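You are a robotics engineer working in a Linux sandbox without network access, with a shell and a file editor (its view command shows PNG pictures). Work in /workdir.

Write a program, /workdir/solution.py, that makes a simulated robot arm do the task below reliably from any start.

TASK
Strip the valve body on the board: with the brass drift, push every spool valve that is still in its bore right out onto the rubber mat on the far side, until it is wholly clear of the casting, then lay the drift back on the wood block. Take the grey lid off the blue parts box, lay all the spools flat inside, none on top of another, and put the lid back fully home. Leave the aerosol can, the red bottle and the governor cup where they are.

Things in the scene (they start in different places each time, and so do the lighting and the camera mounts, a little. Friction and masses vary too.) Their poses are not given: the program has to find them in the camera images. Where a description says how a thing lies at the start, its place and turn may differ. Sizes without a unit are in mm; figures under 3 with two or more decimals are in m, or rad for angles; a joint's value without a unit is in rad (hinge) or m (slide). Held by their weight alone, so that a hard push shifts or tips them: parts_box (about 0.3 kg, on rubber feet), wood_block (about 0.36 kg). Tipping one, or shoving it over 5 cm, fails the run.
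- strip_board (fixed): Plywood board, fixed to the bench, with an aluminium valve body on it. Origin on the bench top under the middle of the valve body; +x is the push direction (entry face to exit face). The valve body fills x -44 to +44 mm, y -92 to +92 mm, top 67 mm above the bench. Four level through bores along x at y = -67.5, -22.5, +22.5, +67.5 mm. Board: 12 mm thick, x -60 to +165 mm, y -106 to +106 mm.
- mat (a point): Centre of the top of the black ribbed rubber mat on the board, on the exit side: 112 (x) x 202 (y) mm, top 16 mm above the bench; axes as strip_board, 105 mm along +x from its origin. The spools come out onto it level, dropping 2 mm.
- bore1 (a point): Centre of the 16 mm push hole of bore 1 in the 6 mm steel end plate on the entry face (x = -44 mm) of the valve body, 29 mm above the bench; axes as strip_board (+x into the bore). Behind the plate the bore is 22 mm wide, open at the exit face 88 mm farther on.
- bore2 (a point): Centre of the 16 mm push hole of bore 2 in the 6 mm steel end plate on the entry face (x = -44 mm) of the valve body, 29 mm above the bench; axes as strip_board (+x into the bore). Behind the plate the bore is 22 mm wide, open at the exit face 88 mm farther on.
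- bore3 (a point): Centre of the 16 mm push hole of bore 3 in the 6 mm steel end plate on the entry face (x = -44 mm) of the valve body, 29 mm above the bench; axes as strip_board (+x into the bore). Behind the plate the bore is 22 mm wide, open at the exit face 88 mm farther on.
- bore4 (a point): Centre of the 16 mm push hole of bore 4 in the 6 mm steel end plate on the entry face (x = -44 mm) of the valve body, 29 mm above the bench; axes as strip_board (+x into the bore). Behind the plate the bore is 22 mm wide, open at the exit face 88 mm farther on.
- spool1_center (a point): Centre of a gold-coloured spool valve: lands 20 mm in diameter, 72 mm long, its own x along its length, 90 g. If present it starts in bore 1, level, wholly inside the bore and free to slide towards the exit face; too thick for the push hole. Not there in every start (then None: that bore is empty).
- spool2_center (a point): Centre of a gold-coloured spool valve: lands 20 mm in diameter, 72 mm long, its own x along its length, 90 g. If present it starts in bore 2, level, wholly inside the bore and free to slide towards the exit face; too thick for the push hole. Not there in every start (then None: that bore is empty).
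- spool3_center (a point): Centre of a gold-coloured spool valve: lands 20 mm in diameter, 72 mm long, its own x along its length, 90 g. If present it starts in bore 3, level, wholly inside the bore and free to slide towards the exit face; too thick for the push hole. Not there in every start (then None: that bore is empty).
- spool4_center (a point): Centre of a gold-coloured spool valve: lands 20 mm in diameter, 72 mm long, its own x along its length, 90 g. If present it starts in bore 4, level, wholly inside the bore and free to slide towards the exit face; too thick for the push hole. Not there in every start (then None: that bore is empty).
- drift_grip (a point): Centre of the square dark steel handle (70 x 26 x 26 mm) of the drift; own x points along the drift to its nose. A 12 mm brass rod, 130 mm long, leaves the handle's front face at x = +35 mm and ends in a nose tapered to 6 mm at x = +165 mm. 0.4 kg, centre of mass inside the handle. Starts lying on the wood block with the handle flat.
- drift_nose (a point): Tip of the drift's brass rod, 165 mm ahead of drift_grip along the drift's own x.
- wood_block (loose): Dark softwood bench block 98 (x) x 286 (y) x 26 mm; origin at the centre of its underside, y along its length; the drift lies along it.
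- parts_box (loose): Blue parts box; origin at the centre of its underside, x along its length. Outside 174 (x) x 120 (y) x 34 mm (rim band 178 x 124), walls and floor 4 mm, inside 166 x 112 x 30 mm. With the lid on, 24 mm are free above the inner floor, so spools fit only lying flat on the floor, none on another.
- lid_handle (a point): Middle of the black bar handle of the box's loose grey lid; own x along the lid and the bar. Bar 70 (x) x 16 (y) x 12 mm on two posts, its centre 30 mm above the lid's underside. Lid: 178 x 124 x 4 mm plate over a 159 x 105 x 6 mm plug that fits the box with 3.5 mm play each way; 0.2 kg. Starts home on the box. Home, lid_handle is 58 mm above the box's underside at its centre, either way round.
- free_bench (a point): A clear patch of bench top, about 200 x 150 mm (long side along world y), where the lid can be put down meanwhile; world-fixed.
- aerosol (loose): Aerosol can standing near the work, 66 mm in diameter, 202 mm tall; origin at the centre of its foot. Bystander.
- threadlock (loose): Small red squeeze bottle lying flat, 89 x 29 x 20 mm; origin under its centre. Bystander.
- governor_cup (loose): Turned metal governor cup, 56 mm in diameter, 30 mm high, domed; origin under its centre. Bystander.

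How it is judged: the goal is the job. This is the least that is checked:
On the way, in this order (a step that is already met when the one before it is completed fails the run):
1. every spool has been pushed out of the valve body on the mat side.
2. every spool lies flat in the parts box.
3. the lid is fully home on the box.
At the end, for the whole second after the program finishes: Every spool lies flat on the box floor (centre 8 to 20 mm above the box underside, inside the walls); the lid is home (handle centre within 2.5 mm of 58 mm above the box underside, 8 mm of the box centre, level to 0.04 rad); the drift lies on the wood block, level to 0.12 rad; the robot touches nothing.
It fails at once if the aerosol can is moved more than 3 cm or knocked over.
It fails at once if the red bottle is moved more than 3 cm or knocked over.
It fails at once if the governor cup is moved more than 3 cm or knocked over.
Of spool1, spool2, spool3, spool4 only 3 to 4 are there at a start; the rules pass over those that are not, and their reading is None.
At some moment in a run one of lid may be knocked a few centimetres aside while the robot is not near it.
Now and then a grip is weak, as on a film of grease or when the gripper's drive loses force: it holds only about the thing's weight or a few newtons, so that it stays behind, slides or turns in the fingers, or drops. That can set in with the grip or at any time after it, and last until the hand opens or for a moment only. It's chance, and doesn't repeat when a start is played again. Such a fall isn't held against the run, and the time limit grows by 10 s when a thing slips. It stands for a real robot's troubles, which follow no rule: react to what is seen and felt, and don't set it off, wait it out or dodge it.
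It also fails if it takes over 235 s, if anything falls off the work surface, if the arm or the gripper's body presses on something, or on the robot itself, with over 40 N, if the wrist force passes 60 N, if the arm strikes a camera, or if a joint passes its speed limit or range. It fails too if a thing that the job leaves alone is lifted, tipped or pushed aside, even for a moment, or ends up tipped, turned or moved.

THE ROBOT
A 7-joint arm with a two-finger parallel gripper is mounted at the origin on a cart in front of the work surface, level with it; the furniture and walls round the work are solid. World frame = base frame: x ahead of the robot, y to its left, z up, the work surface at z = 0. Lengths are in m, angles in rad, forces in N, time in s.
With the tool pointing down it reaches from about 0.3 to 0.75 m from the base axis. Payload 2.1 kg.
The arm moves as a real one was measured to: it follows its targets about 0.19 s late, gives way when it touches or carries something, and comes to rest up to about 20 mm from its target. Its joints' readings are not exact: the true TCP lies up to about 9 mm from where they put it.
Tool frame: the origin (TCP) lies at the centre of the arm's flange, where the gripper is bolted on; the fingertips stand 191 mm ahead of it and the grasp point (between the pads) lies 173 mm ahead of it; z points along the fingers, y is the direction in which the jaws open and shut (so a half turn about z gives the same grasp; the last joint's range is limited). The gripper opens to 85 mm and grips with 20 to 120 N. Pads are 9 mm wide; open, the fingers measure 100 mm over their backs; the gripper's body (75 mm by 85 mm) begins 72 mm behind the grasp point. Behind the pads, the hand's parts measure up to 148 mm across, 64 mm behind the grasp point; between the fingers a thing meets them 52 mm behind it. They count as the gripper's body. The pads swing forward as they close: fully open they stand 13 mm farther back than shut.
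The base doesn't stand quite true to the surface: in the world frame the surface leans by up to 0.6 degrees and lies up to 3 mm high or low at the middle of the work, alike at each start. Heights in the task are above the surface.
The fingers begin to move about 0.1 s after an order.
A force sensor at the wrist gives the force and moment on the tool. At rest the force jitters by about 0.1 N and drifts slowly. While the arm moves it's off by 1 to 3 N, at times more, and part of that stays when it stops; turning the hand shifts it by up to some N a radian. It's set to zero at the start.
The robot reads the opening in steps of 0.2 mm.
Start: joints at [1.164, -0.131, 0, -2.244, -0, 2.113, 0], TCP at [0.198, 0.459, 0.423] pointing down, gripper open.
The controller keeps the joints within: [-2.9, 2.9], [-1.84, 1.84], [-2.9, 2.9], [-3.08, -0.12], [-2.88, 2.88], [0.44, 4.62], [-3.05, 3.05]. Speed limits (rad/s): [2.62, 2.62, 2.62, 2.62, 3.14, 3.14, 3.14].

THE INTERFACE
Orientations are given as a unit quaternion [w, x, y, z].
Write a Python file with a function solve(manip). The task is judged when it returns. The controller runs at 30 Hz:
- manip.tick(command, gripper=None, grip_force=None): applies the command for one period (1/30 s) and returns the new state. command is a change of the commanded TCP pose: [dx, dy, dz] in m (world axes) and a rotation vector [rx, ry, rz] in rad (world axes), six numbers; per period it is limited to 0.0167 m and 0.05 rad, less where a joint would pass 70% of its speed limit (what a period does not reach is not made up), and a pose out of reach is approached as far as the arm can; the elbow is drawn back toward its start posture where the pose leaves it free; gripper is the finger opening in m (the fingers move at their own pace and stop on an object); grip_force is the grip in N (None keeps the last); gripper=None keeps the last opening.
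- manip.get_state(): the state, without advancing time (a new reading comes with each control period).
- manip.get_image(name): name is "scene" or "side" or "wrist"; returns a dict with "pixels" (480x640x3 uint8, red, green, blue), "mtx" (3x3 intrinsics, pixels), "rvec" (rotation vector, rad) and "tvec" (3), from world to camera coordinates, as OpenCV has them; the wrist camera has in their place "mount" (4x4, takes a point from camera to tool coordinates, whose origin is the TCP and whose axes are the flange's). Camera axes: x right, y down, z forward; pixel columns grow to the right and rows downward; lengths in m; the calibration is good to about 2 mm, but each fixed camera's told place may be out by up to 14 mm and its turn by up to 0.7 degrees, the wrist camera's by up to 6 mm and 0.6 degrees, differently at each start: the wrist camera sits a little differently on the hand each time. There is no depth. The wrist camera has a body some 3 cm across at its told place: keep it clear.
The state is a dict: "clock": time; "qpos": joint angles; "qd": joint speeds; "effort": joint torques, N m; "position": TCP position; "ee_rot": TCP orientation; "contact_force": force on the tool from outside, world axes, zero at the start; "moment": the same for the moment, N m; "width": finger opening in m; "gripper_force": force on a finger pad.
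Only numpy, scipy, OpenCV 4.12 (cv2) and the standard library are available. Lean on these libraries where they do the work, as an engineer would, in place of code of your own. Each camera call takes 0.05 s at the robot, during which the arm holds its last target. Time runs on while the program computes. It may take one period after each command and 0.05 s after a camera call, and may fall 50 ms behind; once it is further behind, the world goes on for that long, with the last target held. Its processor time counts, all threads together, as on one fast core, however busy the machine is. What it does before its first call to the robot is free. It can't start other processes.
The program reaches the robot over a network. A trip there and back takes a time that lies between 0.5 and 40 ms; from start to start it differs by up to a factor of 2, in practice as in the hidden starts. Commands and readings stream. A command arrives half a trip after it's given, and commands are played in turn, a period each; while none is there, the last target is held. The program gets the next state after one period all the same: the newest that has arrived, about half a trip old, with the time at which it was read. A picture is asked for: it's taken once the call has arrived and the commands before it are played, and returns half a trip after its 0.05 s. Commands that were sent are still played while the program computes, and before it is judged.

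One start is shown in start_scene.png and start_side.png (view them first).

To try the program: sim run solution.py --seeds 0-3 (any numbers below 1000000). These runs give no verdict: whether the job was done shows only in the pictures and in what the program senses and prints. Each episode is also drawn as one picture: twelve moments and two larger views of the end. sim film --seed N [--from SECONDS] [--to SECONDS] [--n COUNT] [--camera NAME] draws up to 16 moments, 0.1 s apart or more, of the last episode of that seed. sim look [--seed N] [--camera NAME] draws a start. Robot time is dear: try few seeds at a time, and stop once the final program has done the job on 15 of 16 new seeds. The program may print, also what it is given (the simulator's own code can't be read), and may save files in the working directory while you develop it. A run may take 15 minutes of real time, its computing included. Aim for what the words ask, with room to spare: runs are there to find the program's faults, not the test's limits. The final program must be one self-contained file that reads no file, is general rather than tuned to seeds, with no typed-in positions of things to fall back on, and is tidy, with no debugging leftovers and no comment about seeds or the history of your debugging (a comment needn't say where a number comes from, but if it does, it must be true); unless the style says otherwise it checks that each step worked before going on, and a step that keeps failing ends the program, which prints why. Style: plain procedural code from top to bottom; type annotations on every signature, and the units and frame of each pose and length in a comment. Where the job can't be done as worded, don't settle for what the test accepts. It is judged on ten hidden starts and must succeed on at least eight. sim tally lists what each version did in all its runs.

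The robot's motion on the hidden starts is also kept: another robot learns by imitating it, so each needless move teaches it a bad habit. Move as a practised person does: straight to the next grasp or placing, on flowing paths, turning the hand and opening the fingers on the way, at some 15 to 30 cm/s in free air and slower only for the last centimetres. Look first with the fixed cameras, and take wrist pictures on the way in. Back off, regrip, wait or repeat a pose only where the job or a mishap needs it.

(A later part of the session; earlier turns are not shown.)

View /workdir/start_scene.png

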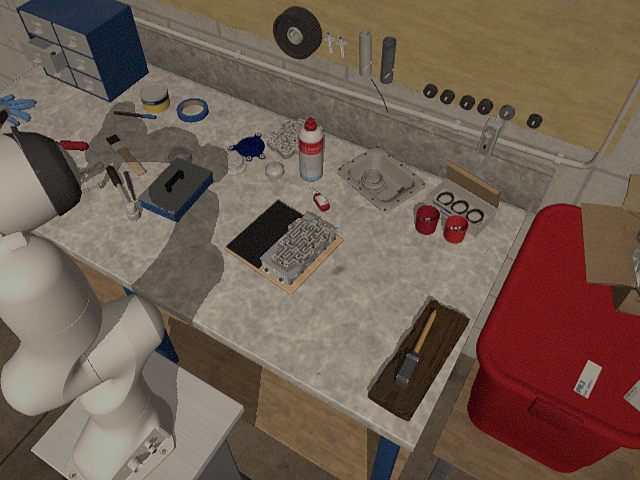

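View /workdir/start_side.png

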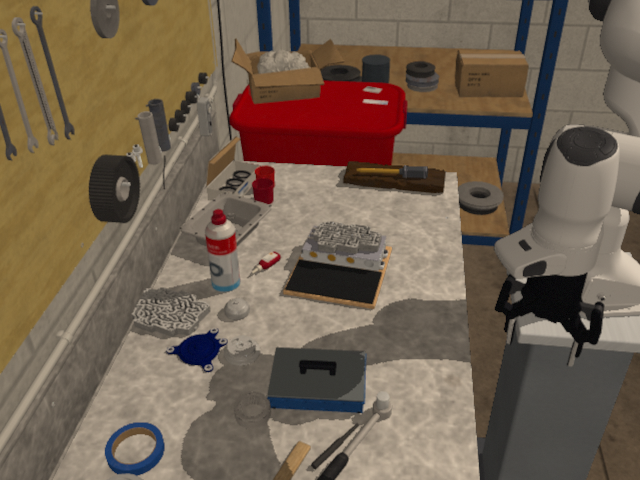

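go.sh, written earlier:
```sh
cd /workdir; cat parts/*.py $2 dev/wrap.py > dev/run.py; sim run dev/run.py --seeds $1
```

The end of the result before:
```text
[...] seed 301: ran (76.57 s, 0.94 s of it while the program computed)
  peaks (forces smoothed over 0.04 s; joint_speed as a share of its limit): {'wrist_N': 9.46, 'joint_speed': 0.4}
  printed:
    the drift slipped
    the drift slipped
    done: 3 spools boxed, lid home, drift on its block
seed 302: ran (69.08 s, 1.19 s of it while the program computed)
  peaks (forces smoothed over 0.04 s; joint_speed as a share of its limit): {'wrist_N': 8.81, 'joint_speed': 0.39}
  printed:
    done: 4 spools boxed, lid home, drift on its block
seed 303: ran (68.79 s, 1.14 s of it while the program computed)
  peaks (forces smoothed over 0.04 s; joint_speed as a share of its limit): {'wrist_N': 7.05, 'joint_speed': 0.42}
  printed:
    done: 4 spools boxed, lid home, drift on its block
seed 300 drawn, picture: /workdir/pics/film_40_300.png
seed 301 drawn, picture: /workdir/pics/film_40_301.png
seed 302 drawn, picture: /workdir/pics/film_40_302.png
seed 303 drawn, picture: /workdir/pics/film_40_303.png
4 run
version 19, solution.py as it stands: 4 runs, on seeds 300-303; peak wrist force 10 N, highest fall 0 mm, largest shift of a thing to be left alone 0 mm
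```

```bash
cd /workdir; cat > dev/ends.py <<'E'
import sys,glob,cv2,numpy as np,os
ims=[]
for s in sys.argv[1:]:
    f=max(glob.glob(f'pics/film_*_{s}.png'),key=os.path.getmtime);im=cv2.imread(f)
    ims.append(np.vstack([im[450:675],im[675:]]))
cv2.imwrite('pics/m.png',np.vstack([np.hstack(ims[i:i+2]) for i in range(0,len(ims),2)]))
E
python3 dev/ends.py 300 301 302 303; sim film --seed 301 --from 6 --to 30 --n 16 --camera scene
```

View /workdir/pics/m.png

```text
picture: /workdir/pics/part_1_301.png
```

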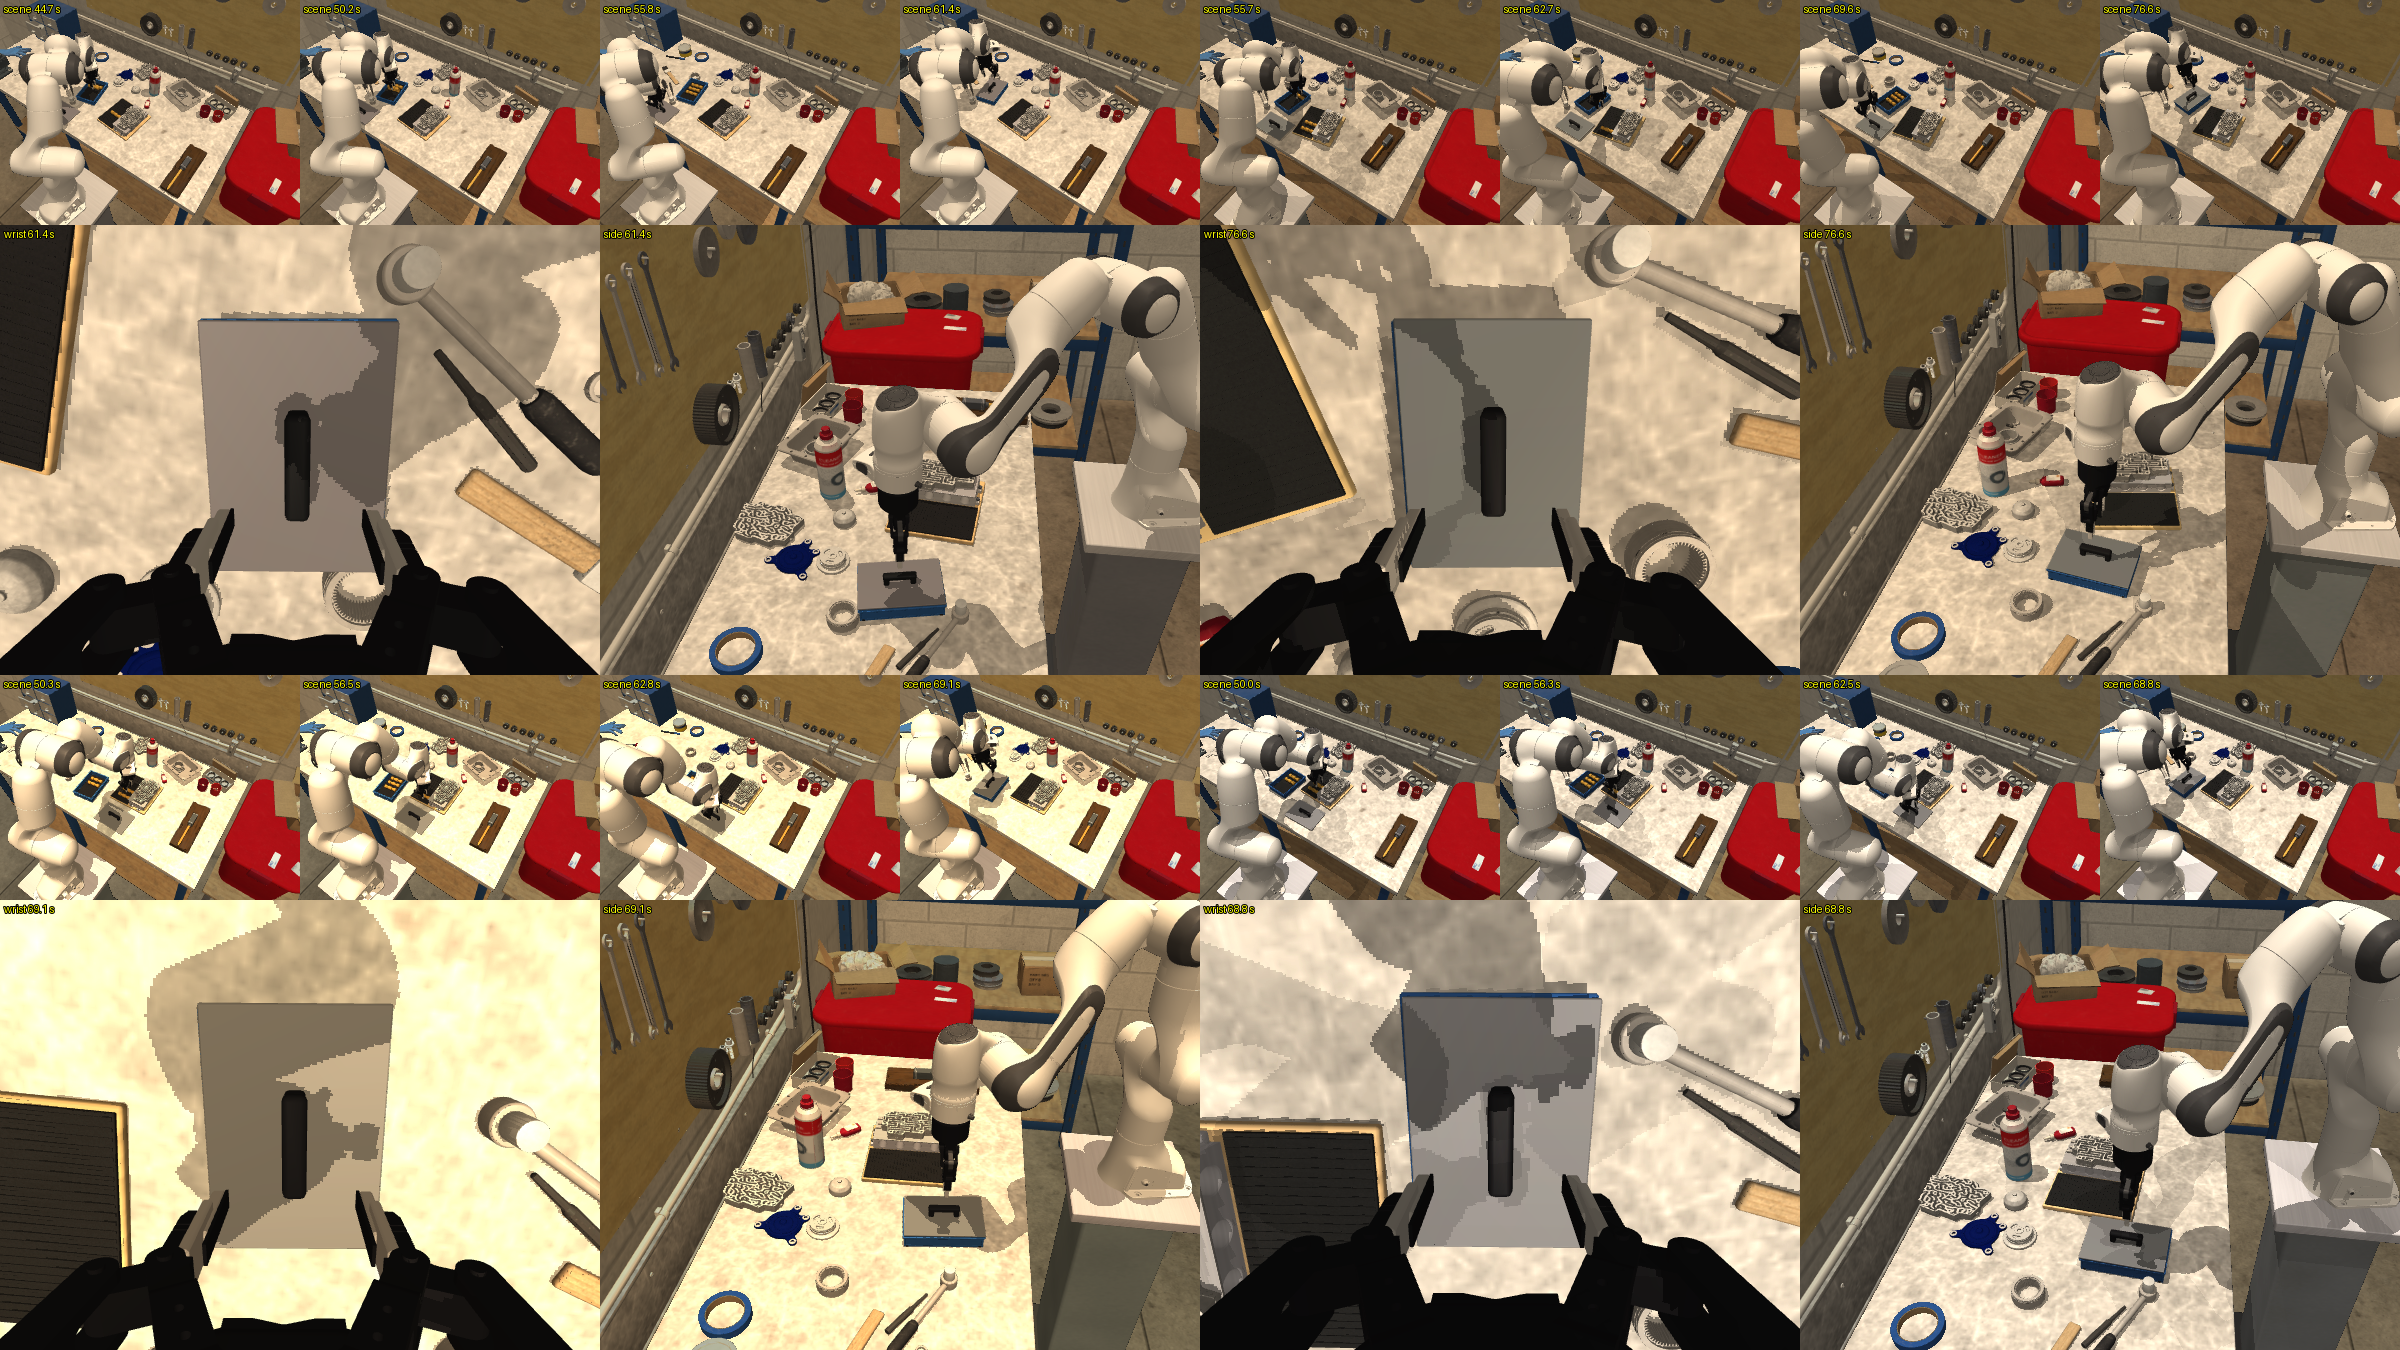

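View /workdir/pics/part_1_301.png

```bash
cd /workdir; cat > /tmp/h.py <<'E'
def open_box(job): raise StepFailed("test ends")
E
bash dev/go.sh 301 /tmp/h.py | grep -v ' cal ' | cut -c1-150
```

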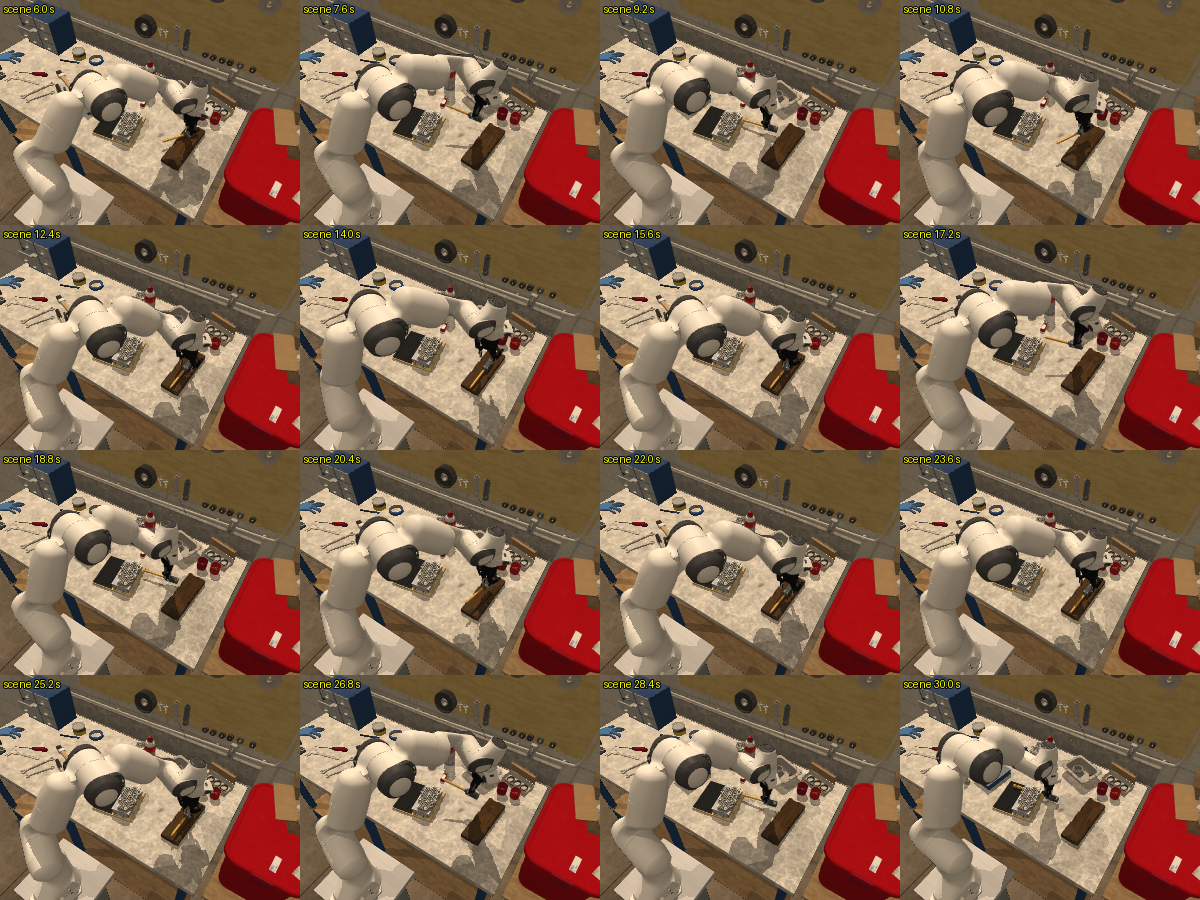

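```text
seed 301: ran (25.17 s, 0.38 s of it while the program computed)
  peaks (forces smoothed over 0.04 s; joint_speed as a share of its limit): {'wrist_N': 5.09, 'joint_speed': 0.38}
  printed:
    0 bores [ 0.96 -0.06  1.02  1.05]
    3.2 sight 0.99 [-4.4543  2.8391  4.2613 22.5268 -5.0483 -8.6519]
    3.4 sight 0.95 [-1.7517  3.8623 -0.096   1.5622  1.558  -0.8088]
    4.3 drift high 0.9067796610169492 [ 0.6292 -0.3007  0.0394  2.4903 -0.0009 -0.001 ]
    4.7 drift low 0.9745762711864406 [-0.3305 -0.0772  0.0404  0.7441  0.0002  0.    ]
    6.1 grasp 0.021291 [0.4091 1.2982 1.825 ]
    6.1 held 1.0 [-0.0169  0.0001 -0.0108 -0.0074  0.0011 -0.    ]
    6.1 rings 1.0 [425.2 309.4]
    7.7 rings 1.0 [425.3 309.5]
    7.7 sight 0.92 [-1.248   3.3561 -1.9778 -3.2741 -0.3137 -0.6053]
    7.7 pitches [0.0714 0.0714 0.025  0.025  0.025  0.025 ]
    9.1 rings 1.0 [425.2 309.6]
    11.2 push [-0.0675  0.03  ] 0.09712347021468007 [ 0.4151 -0.1146  0.4833] [-0.0005  0.0008 -0.0007]
    11.2 rings 1.0 [425.3 309.6]
    13.3 rings 1.0 [425.3 309.6]
    15.4 push [0.0225 0.03  ] 0.09706722884698615 [0.2503 0.1977 0.3622] [-0.0002  0.0009 -0.0006]
    15.4 rings 1.0 [425.3 309.7]
    17.2 rings 1.0 [425.3 309.6]
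    19.3 push [0.0675 0.03  ] 0.09707011674300406 [ 0.3491 -0.1993  0.388 ] [ 0.0001  0.0009 -0.0006]
    19.3 rings 1.0 [425.4 309.7]
    22.8 down [-0.1763  1.7513  1.3864] [-0.5802 -0.0919  0.7722]
    23.7 laid 0.9591836734693877 [ 0.0015 -0.0014  0.     -0.0065 -0.009   0.    ]
    stopped: test ends
    log 6f2533
seed 301 drawn, picture: /workdir/pics/film_41_301.png
1 run
```

```bash
cd /workdir && cat parts/f_drift.py && sim tally | tail -30
```

```bash
cd /workdir && cat dev/viz.py dev/replay.py dev/go.sh; ls data | tail -50
```

```text


# ------------------------------------------------------------------------------ the drift
DRIFT_GRIP = make_pose(0.015, 0, 0.008)     # the hand in the drift's frame, near its balance point
DRIFT_LOOK = make_pose(0.040, 0, 0.150)     # the hand in the drift's frame, seeing all of it
DEPTHS = np.array([-0.012, 0.012, 0.040, 0.070, 0.085, 0.100])  # of the nose past the entry face, m
Guess = tuple[Array, float, float]          # a pose (world), and how far out it may be (m, rad of pitch)


def measure_drift(views: Sequence[View], guess: Array, shift: float, tilt: float) -> tuple[Array, float]:
    """Pose of the drift (world) and share of its outline matched, from a guess that may be
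    out by `shift` (m) and by `tilt` (rad) in pitch."""
    doubt = [shift, shift, shift, 1e-4, tilt, 0.04]
    pose, _ = fit(views, guess, rod_outline, doubt, (9, 3), 0.005)
    return fit(views, pose, drift_outline, doubt, (4, 2, 2), 0.005)


def in_bore(job: Job, drift: Array) -> bool:
    """Whether the nose of the drift at a pose (world) is inside the valve body."""
    x, y, z = apply(invert(job.board) @ drift, NOSE)
    return ENTRY - 0.004 < x < EXIT + 0.03 and abs(y) < 0.085 and z < 0.05


def lies_level(job: Job, drift: Array, height: float) -> bool:
    """Whether the drift at a pose (world) lies level at `height` (m) above the bench."""
    _, _, z, _, pitch, _ = pose_numbers(invert(job.board) @ drift)
    return abs(z - height) < 0.0115 and abs(pitch) < 0.035


def lies_on_block(job: Job) -> bool:
    """Whether the drift, as last seen, lies on the wood block."""
    x, y, _ = apply(invert(job.block), job.drift[:3, 3])
    return abs(x) < 0.045 and abs(y) < 0.135 and lies_level(job, job.drift, ON_BLOCK)


def follow_block(job: Job, view: View) -> None:
    """Note where a view shows the wood block, if it has clearly been moved."""
    centre, yaw = job.block[:3, 3], yaw_of(job.block)
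    found, score = search(view, BLOCK_PATCHES, centre, 0.05, around(yaw, 0.2, 0.05), 0.005)
    note("block", score, search(view, BLOCK_PATCHES, centre, 0.005, [yaw], 0.005)[1], pose_numbers(invert(job.block) @ found))
    if score > search(view, BLOCK_PATCHES, centre, 0.005, [yaw], 0.005)[1] + 0.08:
        job.block = resting(job, found, 0)


def lying_drifts(job: Job, view: View) -> list[Guess]:
    """Guesses, at several heights, at a drift that a view shows lying about job.drift."""
    centre = resting(job, job.drift, 0.025)[:3, 3]
    found, score = search(view, DRIFT_PATCHES, centre, 0.16, around(0, np.pi, 0.08), 0.005)
    note("fallen", score, pose_numbers(found))
    if score < 0.5:
        return []
    found, _ = search(view, DRIFT_PATCHES, found[:3, 3], 0.015, around(yaw_of(found), 0.08, 0.02), 0.002)
    lies = ((ON_BENCH, 0.0), (ON_BLOCK, 0.0), (0.02, -0.15), (0.033, 0.18), (0.06, 0.0))
    return [(along_sight(view, found, height - 0.025) @ make_pose(pitch=pitch), 0.004,
             0.05 if pitch else 0.004) for height, pitch in lies]


def stuck_drifts(job: Job, view: View) -> list[Guess]:
    """Guesses at a drift that a view shows left in a bore: its handle has sunk towards the bench,
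    or onto what lies before the bores."""
    yaws = around(yaw_of(job.board), 0.06, 0.03)
    handle, score = search(view, STUCK_DRIFT_PATCHES, apply(job.board, [-0.15, 0, 0.022]), 0.09, yaws, 0.003)
    note("stuck", score, pose_numbers(invert(job.board) @ handle))
    if score < 0.8 or not in_bore(job, handle):
        return []
    handle, _ = search(view, STUCK_DRIFT_PATCHES, handle[:3, 3], 0.009, yaws, 0.0015)
    overhang = ENTRY - (invert(job.board) @ handle)[0, 3]
    carried = np.interp(NOSE[0] - overhang, DEPTHS, push_pitches(job))
    return [(along_sight(view, handle, 0.005 + pitch * overhang) @ make_pose(pitch=pitch), 0.002, 0.01)
            for pitch in ([-0.09, carried - 0.025] if carried > 0.04 else [-0.09])]


def find_fallen_drift(job: Job) -> None:
    """After a mishap: look for the drift from above job.drift, then wherever the fixed cameras
    show one.  A second view on the way down gives its height."""
    arm, casting = job.arm, cuboid(job.board @ make_pose(z=0.04), (0.044, 0.092, 0.027))

    def likeliest(views: Sequence[View], guesses: Sequence[Guess]) -> tuple[Array, float]:
        fits = [measure_drift(views, *guess) for guess in guesses]
        for f in fits: note("  fit", f[1], pose_numbers(invert(job.board) @ f[0]))
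        flat = [any(lies_level(job, pose, height) for height in (ON_BENCH, ON_BLOCK)) for pose, _ in fits]
        merits = [share + 0.12 * bonus for (_, share), bonus in zip(fits, flat)]
        return fits[np.argmax(merits)] if fits else (job.drift, 0.0)

    for name in ("scene", "side", None):
        view = blanked(overview(arm, apply(job.drift, [0.03, 0, 0])), casting)
        follow_block(job, view)
        guesses = stuck_drifts(job, view) + lying_drifts(job, view)
        drift, share = likeliest([view], guesses)
        if share > 0.55:
            move(arm, goal_for(resting(job, drift, 0.025) @ DRIFT_LOOK), FAST)
            arrive(arm, 0.01)
            job.drift, _ = likeliest([view, blanked(wrist_view(arm), casting)], guesses)
            return
        if name:
            found, score = search(look(job, name), DRIFT_PATCHES, WORK_CENTRE + [0, 0, 0.02],
                                  (0.25, 0.48), around(0, np.pi, 0.1), 0.007)
            job.drift = found if score > 0.6 else job.drift
    raise StepFailed("the drift fell and no camera sees it")


def ring_rows(view: View, drift: Array) -> Array:
    """Pixel rows of the rear and front rings of a drift near a pose (world); NaN if not seen."""
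    seen, share = fit([view], drift, ring_outline, [0.003, 1e-4, 0.003, 1e-4, 0.03, 1e-4], (3, 2), 0.004)
    rows = project(view, apply(seen, [(-0.027, 0, 0.013), (0.027, 0, 0.013)]))[:, 1]
    note("rings", round(share, 2), np.round(rows, 1))
    return rows if share > 0.55 else np.full(2, np.nan)


def take_drift(job: Job) -> Optional[Array]:
    """Grasp the drift near job.drift; gives its pose in the hand frame, or None."""
    arm = job.arm
    tilt = 0.002 if lies_on_block(job) else 0.02
    above = goal_for(resting(job, job.drift, job.drift[2, 3]) @ DRIFT_LOOK)
    move(arm, above, FAST)
    arm.opening = 0.055
    move(arm, raised(above, -0.055), BRISK)
    high = wrist_view(arm)
    if lies_on_block(job):
        found, score = search(high, DRIFT_PATCHES, job.drift[:3, 3], 0.025,
                              around(yaw_of(job.drift), 0.12, 0.04), 0.003)
        if score < 0.6:
            return None
        job.drift = make_pose(*pose_numbers(found)[:4], *pose_numbers(job.drift)[4:])
    job.drift, share = measure_drift([high], job.drift, 0.005, tilt)
    note("drift high", share, pose_numbers(job.drift))
    move(arm, raised(goal_for(job.drift @ DRIFT_GRIP), 0.03), BRISK)
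    low = wrist_view(arm)
    job.drift, share = measure_drift([low], job.drift, 0.003, tilt)
    note("drift low", share, pose_numbers(invert(job.board) @ job.drift))
    for height in (ON_BENCH, ON_BLOCK):
        if share > 0.8 and lies_level(job, job.drift, height):
            job.drift = sight_height(job, low, job.drift, height)
    if not lies_on_block(job):
        arm.opening = 0.035
        arrive(arm, 0.004)
    if not grasp(arm, goal_for(job.drift @ DRIFT_GRIP), 0.024, 110, 3.9):
        return None
    view = wrist_view(arm)
    hand = hand_in(arm, view)
    x, _, z, _, pitch, _ = pose_numbers(invert(hand) @ job.drift)
    drift, share = measure_drift([view], hand @ make_pose(x, 0, z, 0, pitch), 0.002, 0.001)
    note("held", share, pose_numbers(invert(hand) @ drift))
    job.ring_rows = ring_rows(view, drift)
    return invert(hand) @ drift


def still_held(job: Job, view: View, held: Array) -> bool:
    """Whether a wrist view shows the drift's handle where it was gripped (`held`, hand frame)."""
    return bool(np.abs(ring_rows(view, hand_in(job.arm, view) @ held) - job.ring_rows).max() < 1.4)


def push_pitches(job: Job) -> Array:
    """Nose-down pitch (rad) of the drift at each of DEPTHS: enough to carry its handle over the
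    wood block or the red bottle if they lie before the bores, and no more than the bore allows."""
    x, y = np.meshgrid(np.arange(0.02, 0.23, 0.004), np.arange(-0.095, 0.096, 0.004))
    lane = apply(job.board, np.dstack([ENTRY - x, y, np.full_like(x, 0.015)]))
    on_block = np.all(np.abs(apply(invert(job.block), lane)[..., :2]) < [0.057, 0.151], axis=-1)
    scene = corrected(job, job.first_views["scene"], "scene")
    red = shade(colours_at(scene, project(scene, lane)), "red") > 0.5
    pitches = np.full(len(DEPTHS), 0.025)
    for cells, height in ((on_block, 0.026), (red, 0.020)):
        if cells.sum() > 3:
            gap = x[cells].min()
            needed = (height + 0.017 - BORE_HEIGHT) / np.maximum(gap, 0.130 - DEPTHS)
            passing = np.r_[True, 0.2 - DEPTHS[:-1] > gap]
            pitches = np.maximum(pitches, np.where(passing, needed, 0))
    pitches = np.maximum.accumulate(pitches[::-1])[::-1]
    return np.minimum(pitches, np.minimum(0.0062 / np.maximum(DEPTHS - 0.015, 0.001), 0.14))


def push_goal(job: Job, held: Array, hole: Array, depth: float, pitch: float) -> Array:
    """Goal that puts the nose of the drift (`held`, hand frame) `depth` (m) into the hole at
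    (y, z) (board frame, m), pitched nose down (rad)."""
    drift = make_pose(ENTRY + 0.003, *hole, 0, pitch) @ make_pose(depth - 0.003 - NOSE[0])
    return goal_for(job.board @ drift @ invert(held))


def draw_out(job: Job, held: Array, hole: Array, pitches: Array, depth: float) -> bool:
    """Draw the drift (`held`, hand frame) from `depth` (m) out of the hole at (y, z) (board
    frame, m); False if it slips in the fingers."""
    arm, lost = job.arm, loosened(job.arm)
    way_out = [push_goal(job, held, hole, *pair) for pair in zip(DEPTHS, pitches)
               if pair[0] < max(depth - 0.01, 0)]
    return all(move(arm, goal, BRISK, lost) for goal in way_out[::-1]) and arrive(arm, 0.03, lost)


def free_drift(job: Job, held: Array) -> bool:
    """Lift the handle of the drift (`held`, hand frame) that was left in a bore, and draw it
    out; False if it slips in the fingers."""
    arm, pitches = job.arm, push_pitches(job)
    arm.tip = apply(held, NOSE)
    x, y, _ = apply(invert(job.board) @ hand_pose(arm), arm.tip)
    hole = np.array([min(BORES, key=lambda bore: abs(bore - y)), BORE_HEIGHT + 0.002])
    lifted = push_goal(job, held, hole, x - ENTRY, np.interp(x - ENTRY, DEPTHS, pitches))
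    return move(arm, lifted, 0.03, loosened(arm)) and draw_out(job, held, hole, pitches, x - ENTRY)


def stroke(job: Job, held: Array, hole: Array, pitches: Array) -> Optional[float]:
    """Push the drift (`held`, hand frame) into the hole at (y, z) (board frame, m) and draw it
    out again; gives the depth reached (m), or None if the drift slipped in the fingers."""
    arm, lost = job.arm, loosened(job.arm)
    goals = [push_goal(job, held, hole, *pair) for pair in zip(DEPTHS, pitches)]
    if not (move(arm, goals[0], BRISK, lost) and arrive(arm, 0.005, lost)
            and still_held(job, wrist_view(arm), held)):
        return None
    tare(arm)

    def blocked() -> bool:
        return lost() or np.linalg.norm(felt(arm)) > 14 or arm.miss @ job.board[:3, 0] > 0.012

    speeds = (GENTLE, 0.10, 0.10, 0.08, 0.06)
    if not (all(move(arm, goal, speed, blocked) for goal, speed in zip(goals[1:], speeds))
            and arrive(arm, 0.003, blocked, 16)):
        halt(arm)
    reached = apply(invert(job.board) @ hand_pose(arm), arm.tip)[0] - ENTRY
    note("push", hole, reached, felt(arm), arm.miss)
    if reached > DEPTHS[2]:
        sideways = felt(arm) @ job.board[:3, 1:3]
        job.aim += 0.0006 * (np.clip(sideways, -5, 5) - np.clip(sideways, -1, 1))
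    steady = not lost() and still_held(job, wrist_view(arm), held)
    return reached if steady and draw_out(job, held, hole, pitches, reached) else None


def push_spools(job: Job, held: Array) -> bool:
    """Carry the drift (`held`, hand frame) to the entry face and push the spools out; False
    if it slips in the fingers first."""
    arm, lost = job.arm, loosened(job.arm)
    job.bores.sort(reverse=apply(invert(job.board), arm.goal[:3])[1] > 0)
    overlook = goal_for(job.board @ make_pose(-0.208, job.bores[0], 0.15, 0, -0.28))
    if not (travel(arm, overlook, arm.goal[2] + 0.06, lost)
            and move(arm, raised(overlook, -0.055), 0.13, lost)):
        return False
    view = wrist_view(arm)
    if not still_held(job, view, held):
        return False
    guess, _ = search(view, LEDGE_PATCHES, job.board[:3, 3], 0.024,
                      around(yaw_of(job.board), 0.03, 0.03), 0.002)
    if not sight_board(job, view, resting(job, guess, 0)):
        raise StepFailed("the wrist camera does not see the entry side of the board")
    arm.tip = apply(held, NOSE)
    pitches = push_pitches(job)
    note("pitches", pitches)
    # Where to aim (y, z; m from the hole's reckoned centre), the next one after each miss.
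    aims = deque([(0, 0), (0, 0.004), (0, -0.004), (0.004, 0), (-0.004, 0), (0, 0.008), (0, -0.008)])
    first = np.array([job.bores[0], BORE_HEIGHT + 0.012])
    if not move(arm, push_goal(job, held, first, DEPTHS[0] - 0.008, pitches[0]), BRISK, lost):
        return False
    move(arm, push_goal(job, held, first - [0, 0.011], DEPTHS[0], pitches[0]), GENTLE)
    misses = 0
    while job.bores:
        hole = job.aim + aims[0] + (job.bores[0], BORE_HEIGHT + 0.001)
        depth = stroke(job, held, hole, pitches)
        if depth is None:
            return False
        if depth > EXIT - ENTRY + 0.004:
            job.spools.append(job.board @ make_pose(ENTRY + depth + 0.038, job.bores.pop(0), ON_MAT))
        else:
            aims.rotate(-1)
            misses += 1
            if misses > len(aims):
                raise StepFailed("the drift does not go through a bore")
    return True


def lay_drift(job: Job, held: Array) -> bool:
    """Lay the drift (`held`, hand frame) along the wood block, nose towards the robot; whether
    it is seen to lie there."""
    arm, lost = job.arm, emptied(job.arm)
    arm.tip = np.zeros(3)
    along = -np.pi / 2 * np.sign(job.block[0, 1])
    rest = resting(job, job.block @ make_pose(yaw=along) @ make_pose(-0.03), ON_BLOCK)
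    goal = goal_for(rest @ invert(held))
    clear = raised(arm.goal, max(goal[2] + 0.02 - arm.goal[2], 0.03))
    clear[:3] -= 0.015 * job.board[:3, 0]
    if not (move(arm, clear, 0.22, lost) and move(arm, raised(goal, 0.05), 0.22, lost)
            and set_down(arm, goal, 0.055)):
        job.drift = hand_pose(arm) @ held
        return False
    move(arm, raised(arm.goal, 0.08), BRISK)
    job.drift, share = measure_drift([wrist_view(arm)], rest, 0.003, 0.01)
    note("laid", share, pose_numbers(invert(rest) @ job.drift))
    return share > 0.6 and lies_on_block(job)


def use_drift(job: Job, held: Array) -> bool:
    """Work with the drift just grasped (`held`, hand frame) and put it down; whether it is then
    known to lie at job.drift.  Only a drift that lay level is held truly enough for pushing."""
    arm, steady = job.arm, True
    picked = arm.goal
    if in_bore(job, job.drift):
        steady = free_drift(job, held)
    elif job.bores and (lies_on_block(job) or lies_level(job, job.drift, ON_BENCH)):
        steady = push_spools(job, held)
    if not steady:
        print("the drift slipped")
        halt(arm)
        if np.linalg.norm(np.delete(arm.goal - picked, 2)) < 0.03 and not in_bore(job, job.drift):
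            if not (move(arm, picked, GENTLE, emptied(arm)) and arrive(arm, 0.004, emptied(arm))):
                halt(arm)
            release(arm, 0.055)
            return True
        job.drift = hand_pose(arm) @ held
        if emptied(arm)() or in_bore(job, job.drift):
            return False
        move(arm, raised(arm.goal, 0.03), BRISK, emptied(arm))
    return lay_drift(job, held)


def strip_valve_body(job: Job) -> None:
    """Push every spool out onto the mat and leave the drift on the wood block."""
    for _ in range(2 * TRIES):
        held = take_drift(job)
        if held is None or not use_drift(job, held):
            print("looking for the drift")
            halt(job.arm)
            release(job.arm, 0.04)
            find_fallen_drift(job)
        if lies_on_block(job):
            if not job.bores:
                return
            job.drift = resting(job, job.drift, ON_BLOCK)
    raise StepFailed("the drift keeps slipping or cannot be grasped")
versions 1-8: 17 runs
version 9, dev/run.py: 1 runs, on seeds 3; peak wrist force 12 N, highest fall 27 mm, largest shift of a thing to be left alone 0 mm
version 10, dev/run.py: 1 runs, on seeds 0; peak wrist force 16 N, highest fall 6 mm, largest shift of a thing to be left alone 0 mm
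version 11, dev/run.py: 1 runs, on seeds 0; peak wrist force 31 N, highest fall 14 mm, largest shift of a thing to be left alone 0 mm
version 12, dev/run.py: 1 runs, on seeds 4; peak wrist force 15 N, highest fall 55 mm, largest shift of a thing to be left alone 0 mm
version 13, dev/run.py: 1 runs, on seeds 5; peak wrist force 14 N, highest fall 26 mm, largest shift of a thing to be left alone 0 mm
version 14, dev/run.py: 4 runs, on seeds 106,108-109,127; peak wrist force 20 N, highest fall 0 mm, largest shift of a thing to be left alone 0 mm
version 15, dev/run.py: 1 runs, on seeds 127; peak wrist force 13 N, highest fall 19 mm, largest shift of a thing to be left alone 0 mm
version 16, solution.py: 4 runs, on seeds 200-203; peak wrist force 19 N, highest fall 0 mm, largest shift of a thing to be left alone 0 mm
version 17, dev/run.py: 1 runs, on seeds 200; peak wrist force 18 N, highest fall 0 mm, largest shift of a thing to be left alone 0 mm
version 18, dev/run.py: 4 runs, on seeds 200,204-206; peak wrist force 19 N, highest fall 0 mm, largest shift of a thing to be left alone 0 mm
version 19, solution.py as it stands: 4 runs, on seeds 300-303; peak wrist force 10 N, highest fall 0 mm, largest shift of a thing to be left alone 0 mm
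version 20, dev/run.py: 1 runs, on seeds 301; peak wrist force 5 N, highest fall 0 mm, largest shift of a thing to be left alone 0 mm
```

```text
import sys,pickle,glob,os,time,cv2,numpy as np
src=''.join(open(f).read() for f in sorted(glob.glob('/workdir/parts/*.py')))
exec(compile(src,'sol','exec'))
np.set_printoptions(precision=4,suppress=True,linewidth=170)
def starts():
    return [pickle.load(open(f,'rb')) for f in sorted(glob.glob('/workdir/data/start*.pkl'),key=os.path.getmtime)]
def draw(view,items,S=2,gamma=.8):
    im=cv2.resize((255*np.clip(np.nan_to_num(view.colours[...,::-1],nan=.05)*.85,0,1)**gamma).astype(np.uint8),None,fx=S,fy=S,interpolation=cv2.INTER_CUBIC)
    for pose,m in items:
        if callable(m): segs=[(a,b) for _,a,b,_ in m(apply(invert(pose),view.camera[:3,3]))]
        else:
            segs=[]
            for n,w,x0,x1,y0,y1,z in m:
                if w>0:
                    c=[(x0,y0,z),(x1,y0,z),(x1,y1,z),(x0,y1,z)];segs+=[(c[i],c[i-1]) for i in range(4)]
        for a,b in segs:
            p=np.clip(np.round(((project(view,apply(pose,[a,b]))+.5)*S-.5)*16),-1e6,1e6).astype(int)
            cv2.line(im,tuple(p[0]),tuple(p[1]),(0,255,0) if callable(m) else (255,0,255),1,16,4)
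    return im
def sheet(ims,n,path='/workdir/pics/m.png'):
    ims=list(ims)
    while len(ims)%n: ims.append(np.zeros_like(ims[0]))
    cv2.imwrite(path,np.vstack([np.hstack(ims[i:i+n]) for i in range(0,len(ims),n)]))
sys.path.insert(0,'/workdir/dev')
from plot import plot
def load(h): return pickle.load(open(f'/workdir/data/run_{h}.pkl','rb'))
def wviews(L,sh=.05):
    out=[]
    for n,im,b,a in L['ims']:
        if n!='wrist':continue
        class M:
            get_image=lambda s,n:im
            get_state=lambda s:a
        class A: state=b;manip=M();mount=L['mount'];offsets=L.get('offsets',np.zeros(7));lag=L.get('lag',.006)
        v=wrist_view(A);v.t=b['clock'];v.hand=hand_in(A,v);v.b=b;v.a=a;out.append(v)
    return out
def curves(L,t0=0,t1=1e9,path='/workdir/pics/m2.png'):
    T=[k for k in L['ticks'] if t0<=k[0]['clock']<=t1];t=np.array([k[0]['clock'] for k in T])
    H=[joint_frames(k[0]['qpos']+k[6])[-1]@FLANGE for k in T];p=np.array([h[:3,3] for h in H])
    sp=np.r_[0,np.linalg.norm(np.diff(p,axis=0),axis=1)/np.maximum(np.diff(t),.01)]
    plot(t,[('z,speed,w',np.c_[p[:,2],sp,[k[0]['width'] for k in T]]),('miss',[np.clip(k[2]*1e3,-8,8) for k in T]),('rmiss',[np.clip(turn_between(h,make_pose(*k[1])),-.03,.03) for h,k in zip(H,T)]),('trim',[k[3] for k in T]),('F',[k[0]['contact_force']-k[4] for k in T]),('grip',[k[0]['gripper_force'] for k in T])],path,H=200)
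def note(*a):pass
def rawviews(L):
    im=[i for i in L['ims'] if i[0]=='wrist'][0][1];L2=dict(L,mount=calibrate_mount(im),offsets=np.zeros(7),lag=.006);return wviews(L2),L2['mount']
def dots(im,v,p,o,S,reach=3):
    pts,pix,n,_=m=find_edges(v,p,o,reach,.002);g=edge_gaps(v,p,m)
    for q,e in zip(pix,g):cv2.circle(im,tuple(np.round((q+.5)*S-.5).astype(int)),1,(0,0,255) if abs(e)>.6 else (255,255,0),-1)
    return im
exec(open('/workdir/dev/viz.py').read())
def note(*a):print('   ',*a)
def mkjob(L):
    class M:
        def get_image(s,n):return [i for i in L['ims'] if i[0]==n][0][1]
        def get_state(s):return L['ims'][2][3]
    return survey(M())
if __name__=='__main__':
  for h in sys.argv[1:]:
    print('==',h);L=load(h);V,_=rawviews(L);job=mkjob(L)
    for i,u in enumerate(V):
        v=reposed(job.arm,u);e=apply(invert(job.board),v.camera[:3,3]);pitch=pose_numbers(u.hand)[4]
        if i in(1,2): g,_=search(v,BOARD_PATCHES,job.board[:3,3],.04,around(yaw_of(job.board),.06,.03),.004);g=resting(job,g,0)
        elif pitch<-.15 and u.t-V[i-1].t>.3: g,_=search(v, LEDGE_PATCHES, job.board[:3, 3], 0.016, around(yaw_of(job.board), 0.03, 0.03), 0.002);g=resting(job,g,0)
        elif .1<e[0]<.23 and abs(e[1])<.1 and .03<u.b['width']<.04:g=job.board
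        else:continue
        print(round(u.t,1),e);sight_board(job,v,g)
cd /workdir; cat parts/*.py $2 dev/wrap.py > dev/run.py; sim run dev/run.py --seeds $1
ex0.pkl
id1.pkl
plant.pkl
plant2.pkl
run_092a4d.pkl
run_1915e0.pkl
run_23882d.pkl
run_43f4da.pkl
run_6e067e.pkl
run_6f2533.pkl
run_6fb5b2.pkl
run_6fe5d1.pkl
run_7b06c1.pkl
run_8f37d5.pkl
run_b1feb7.pkl
run_b31fb2.pkl
run_bebca3.pkl
run_cd2bca.pkl
run_de199a.pkl
run_f6c592.pkl
start_022c96.pkl
start_092a4d.pkl
start_092a4d.png
start_1915e0.pkl
start_1915e0.png
start_6fe5d1.pkl
start_7b06c1.pkl
start_bebca3.pkl
start_de199a.pkl
start_f6c592.pkl
```

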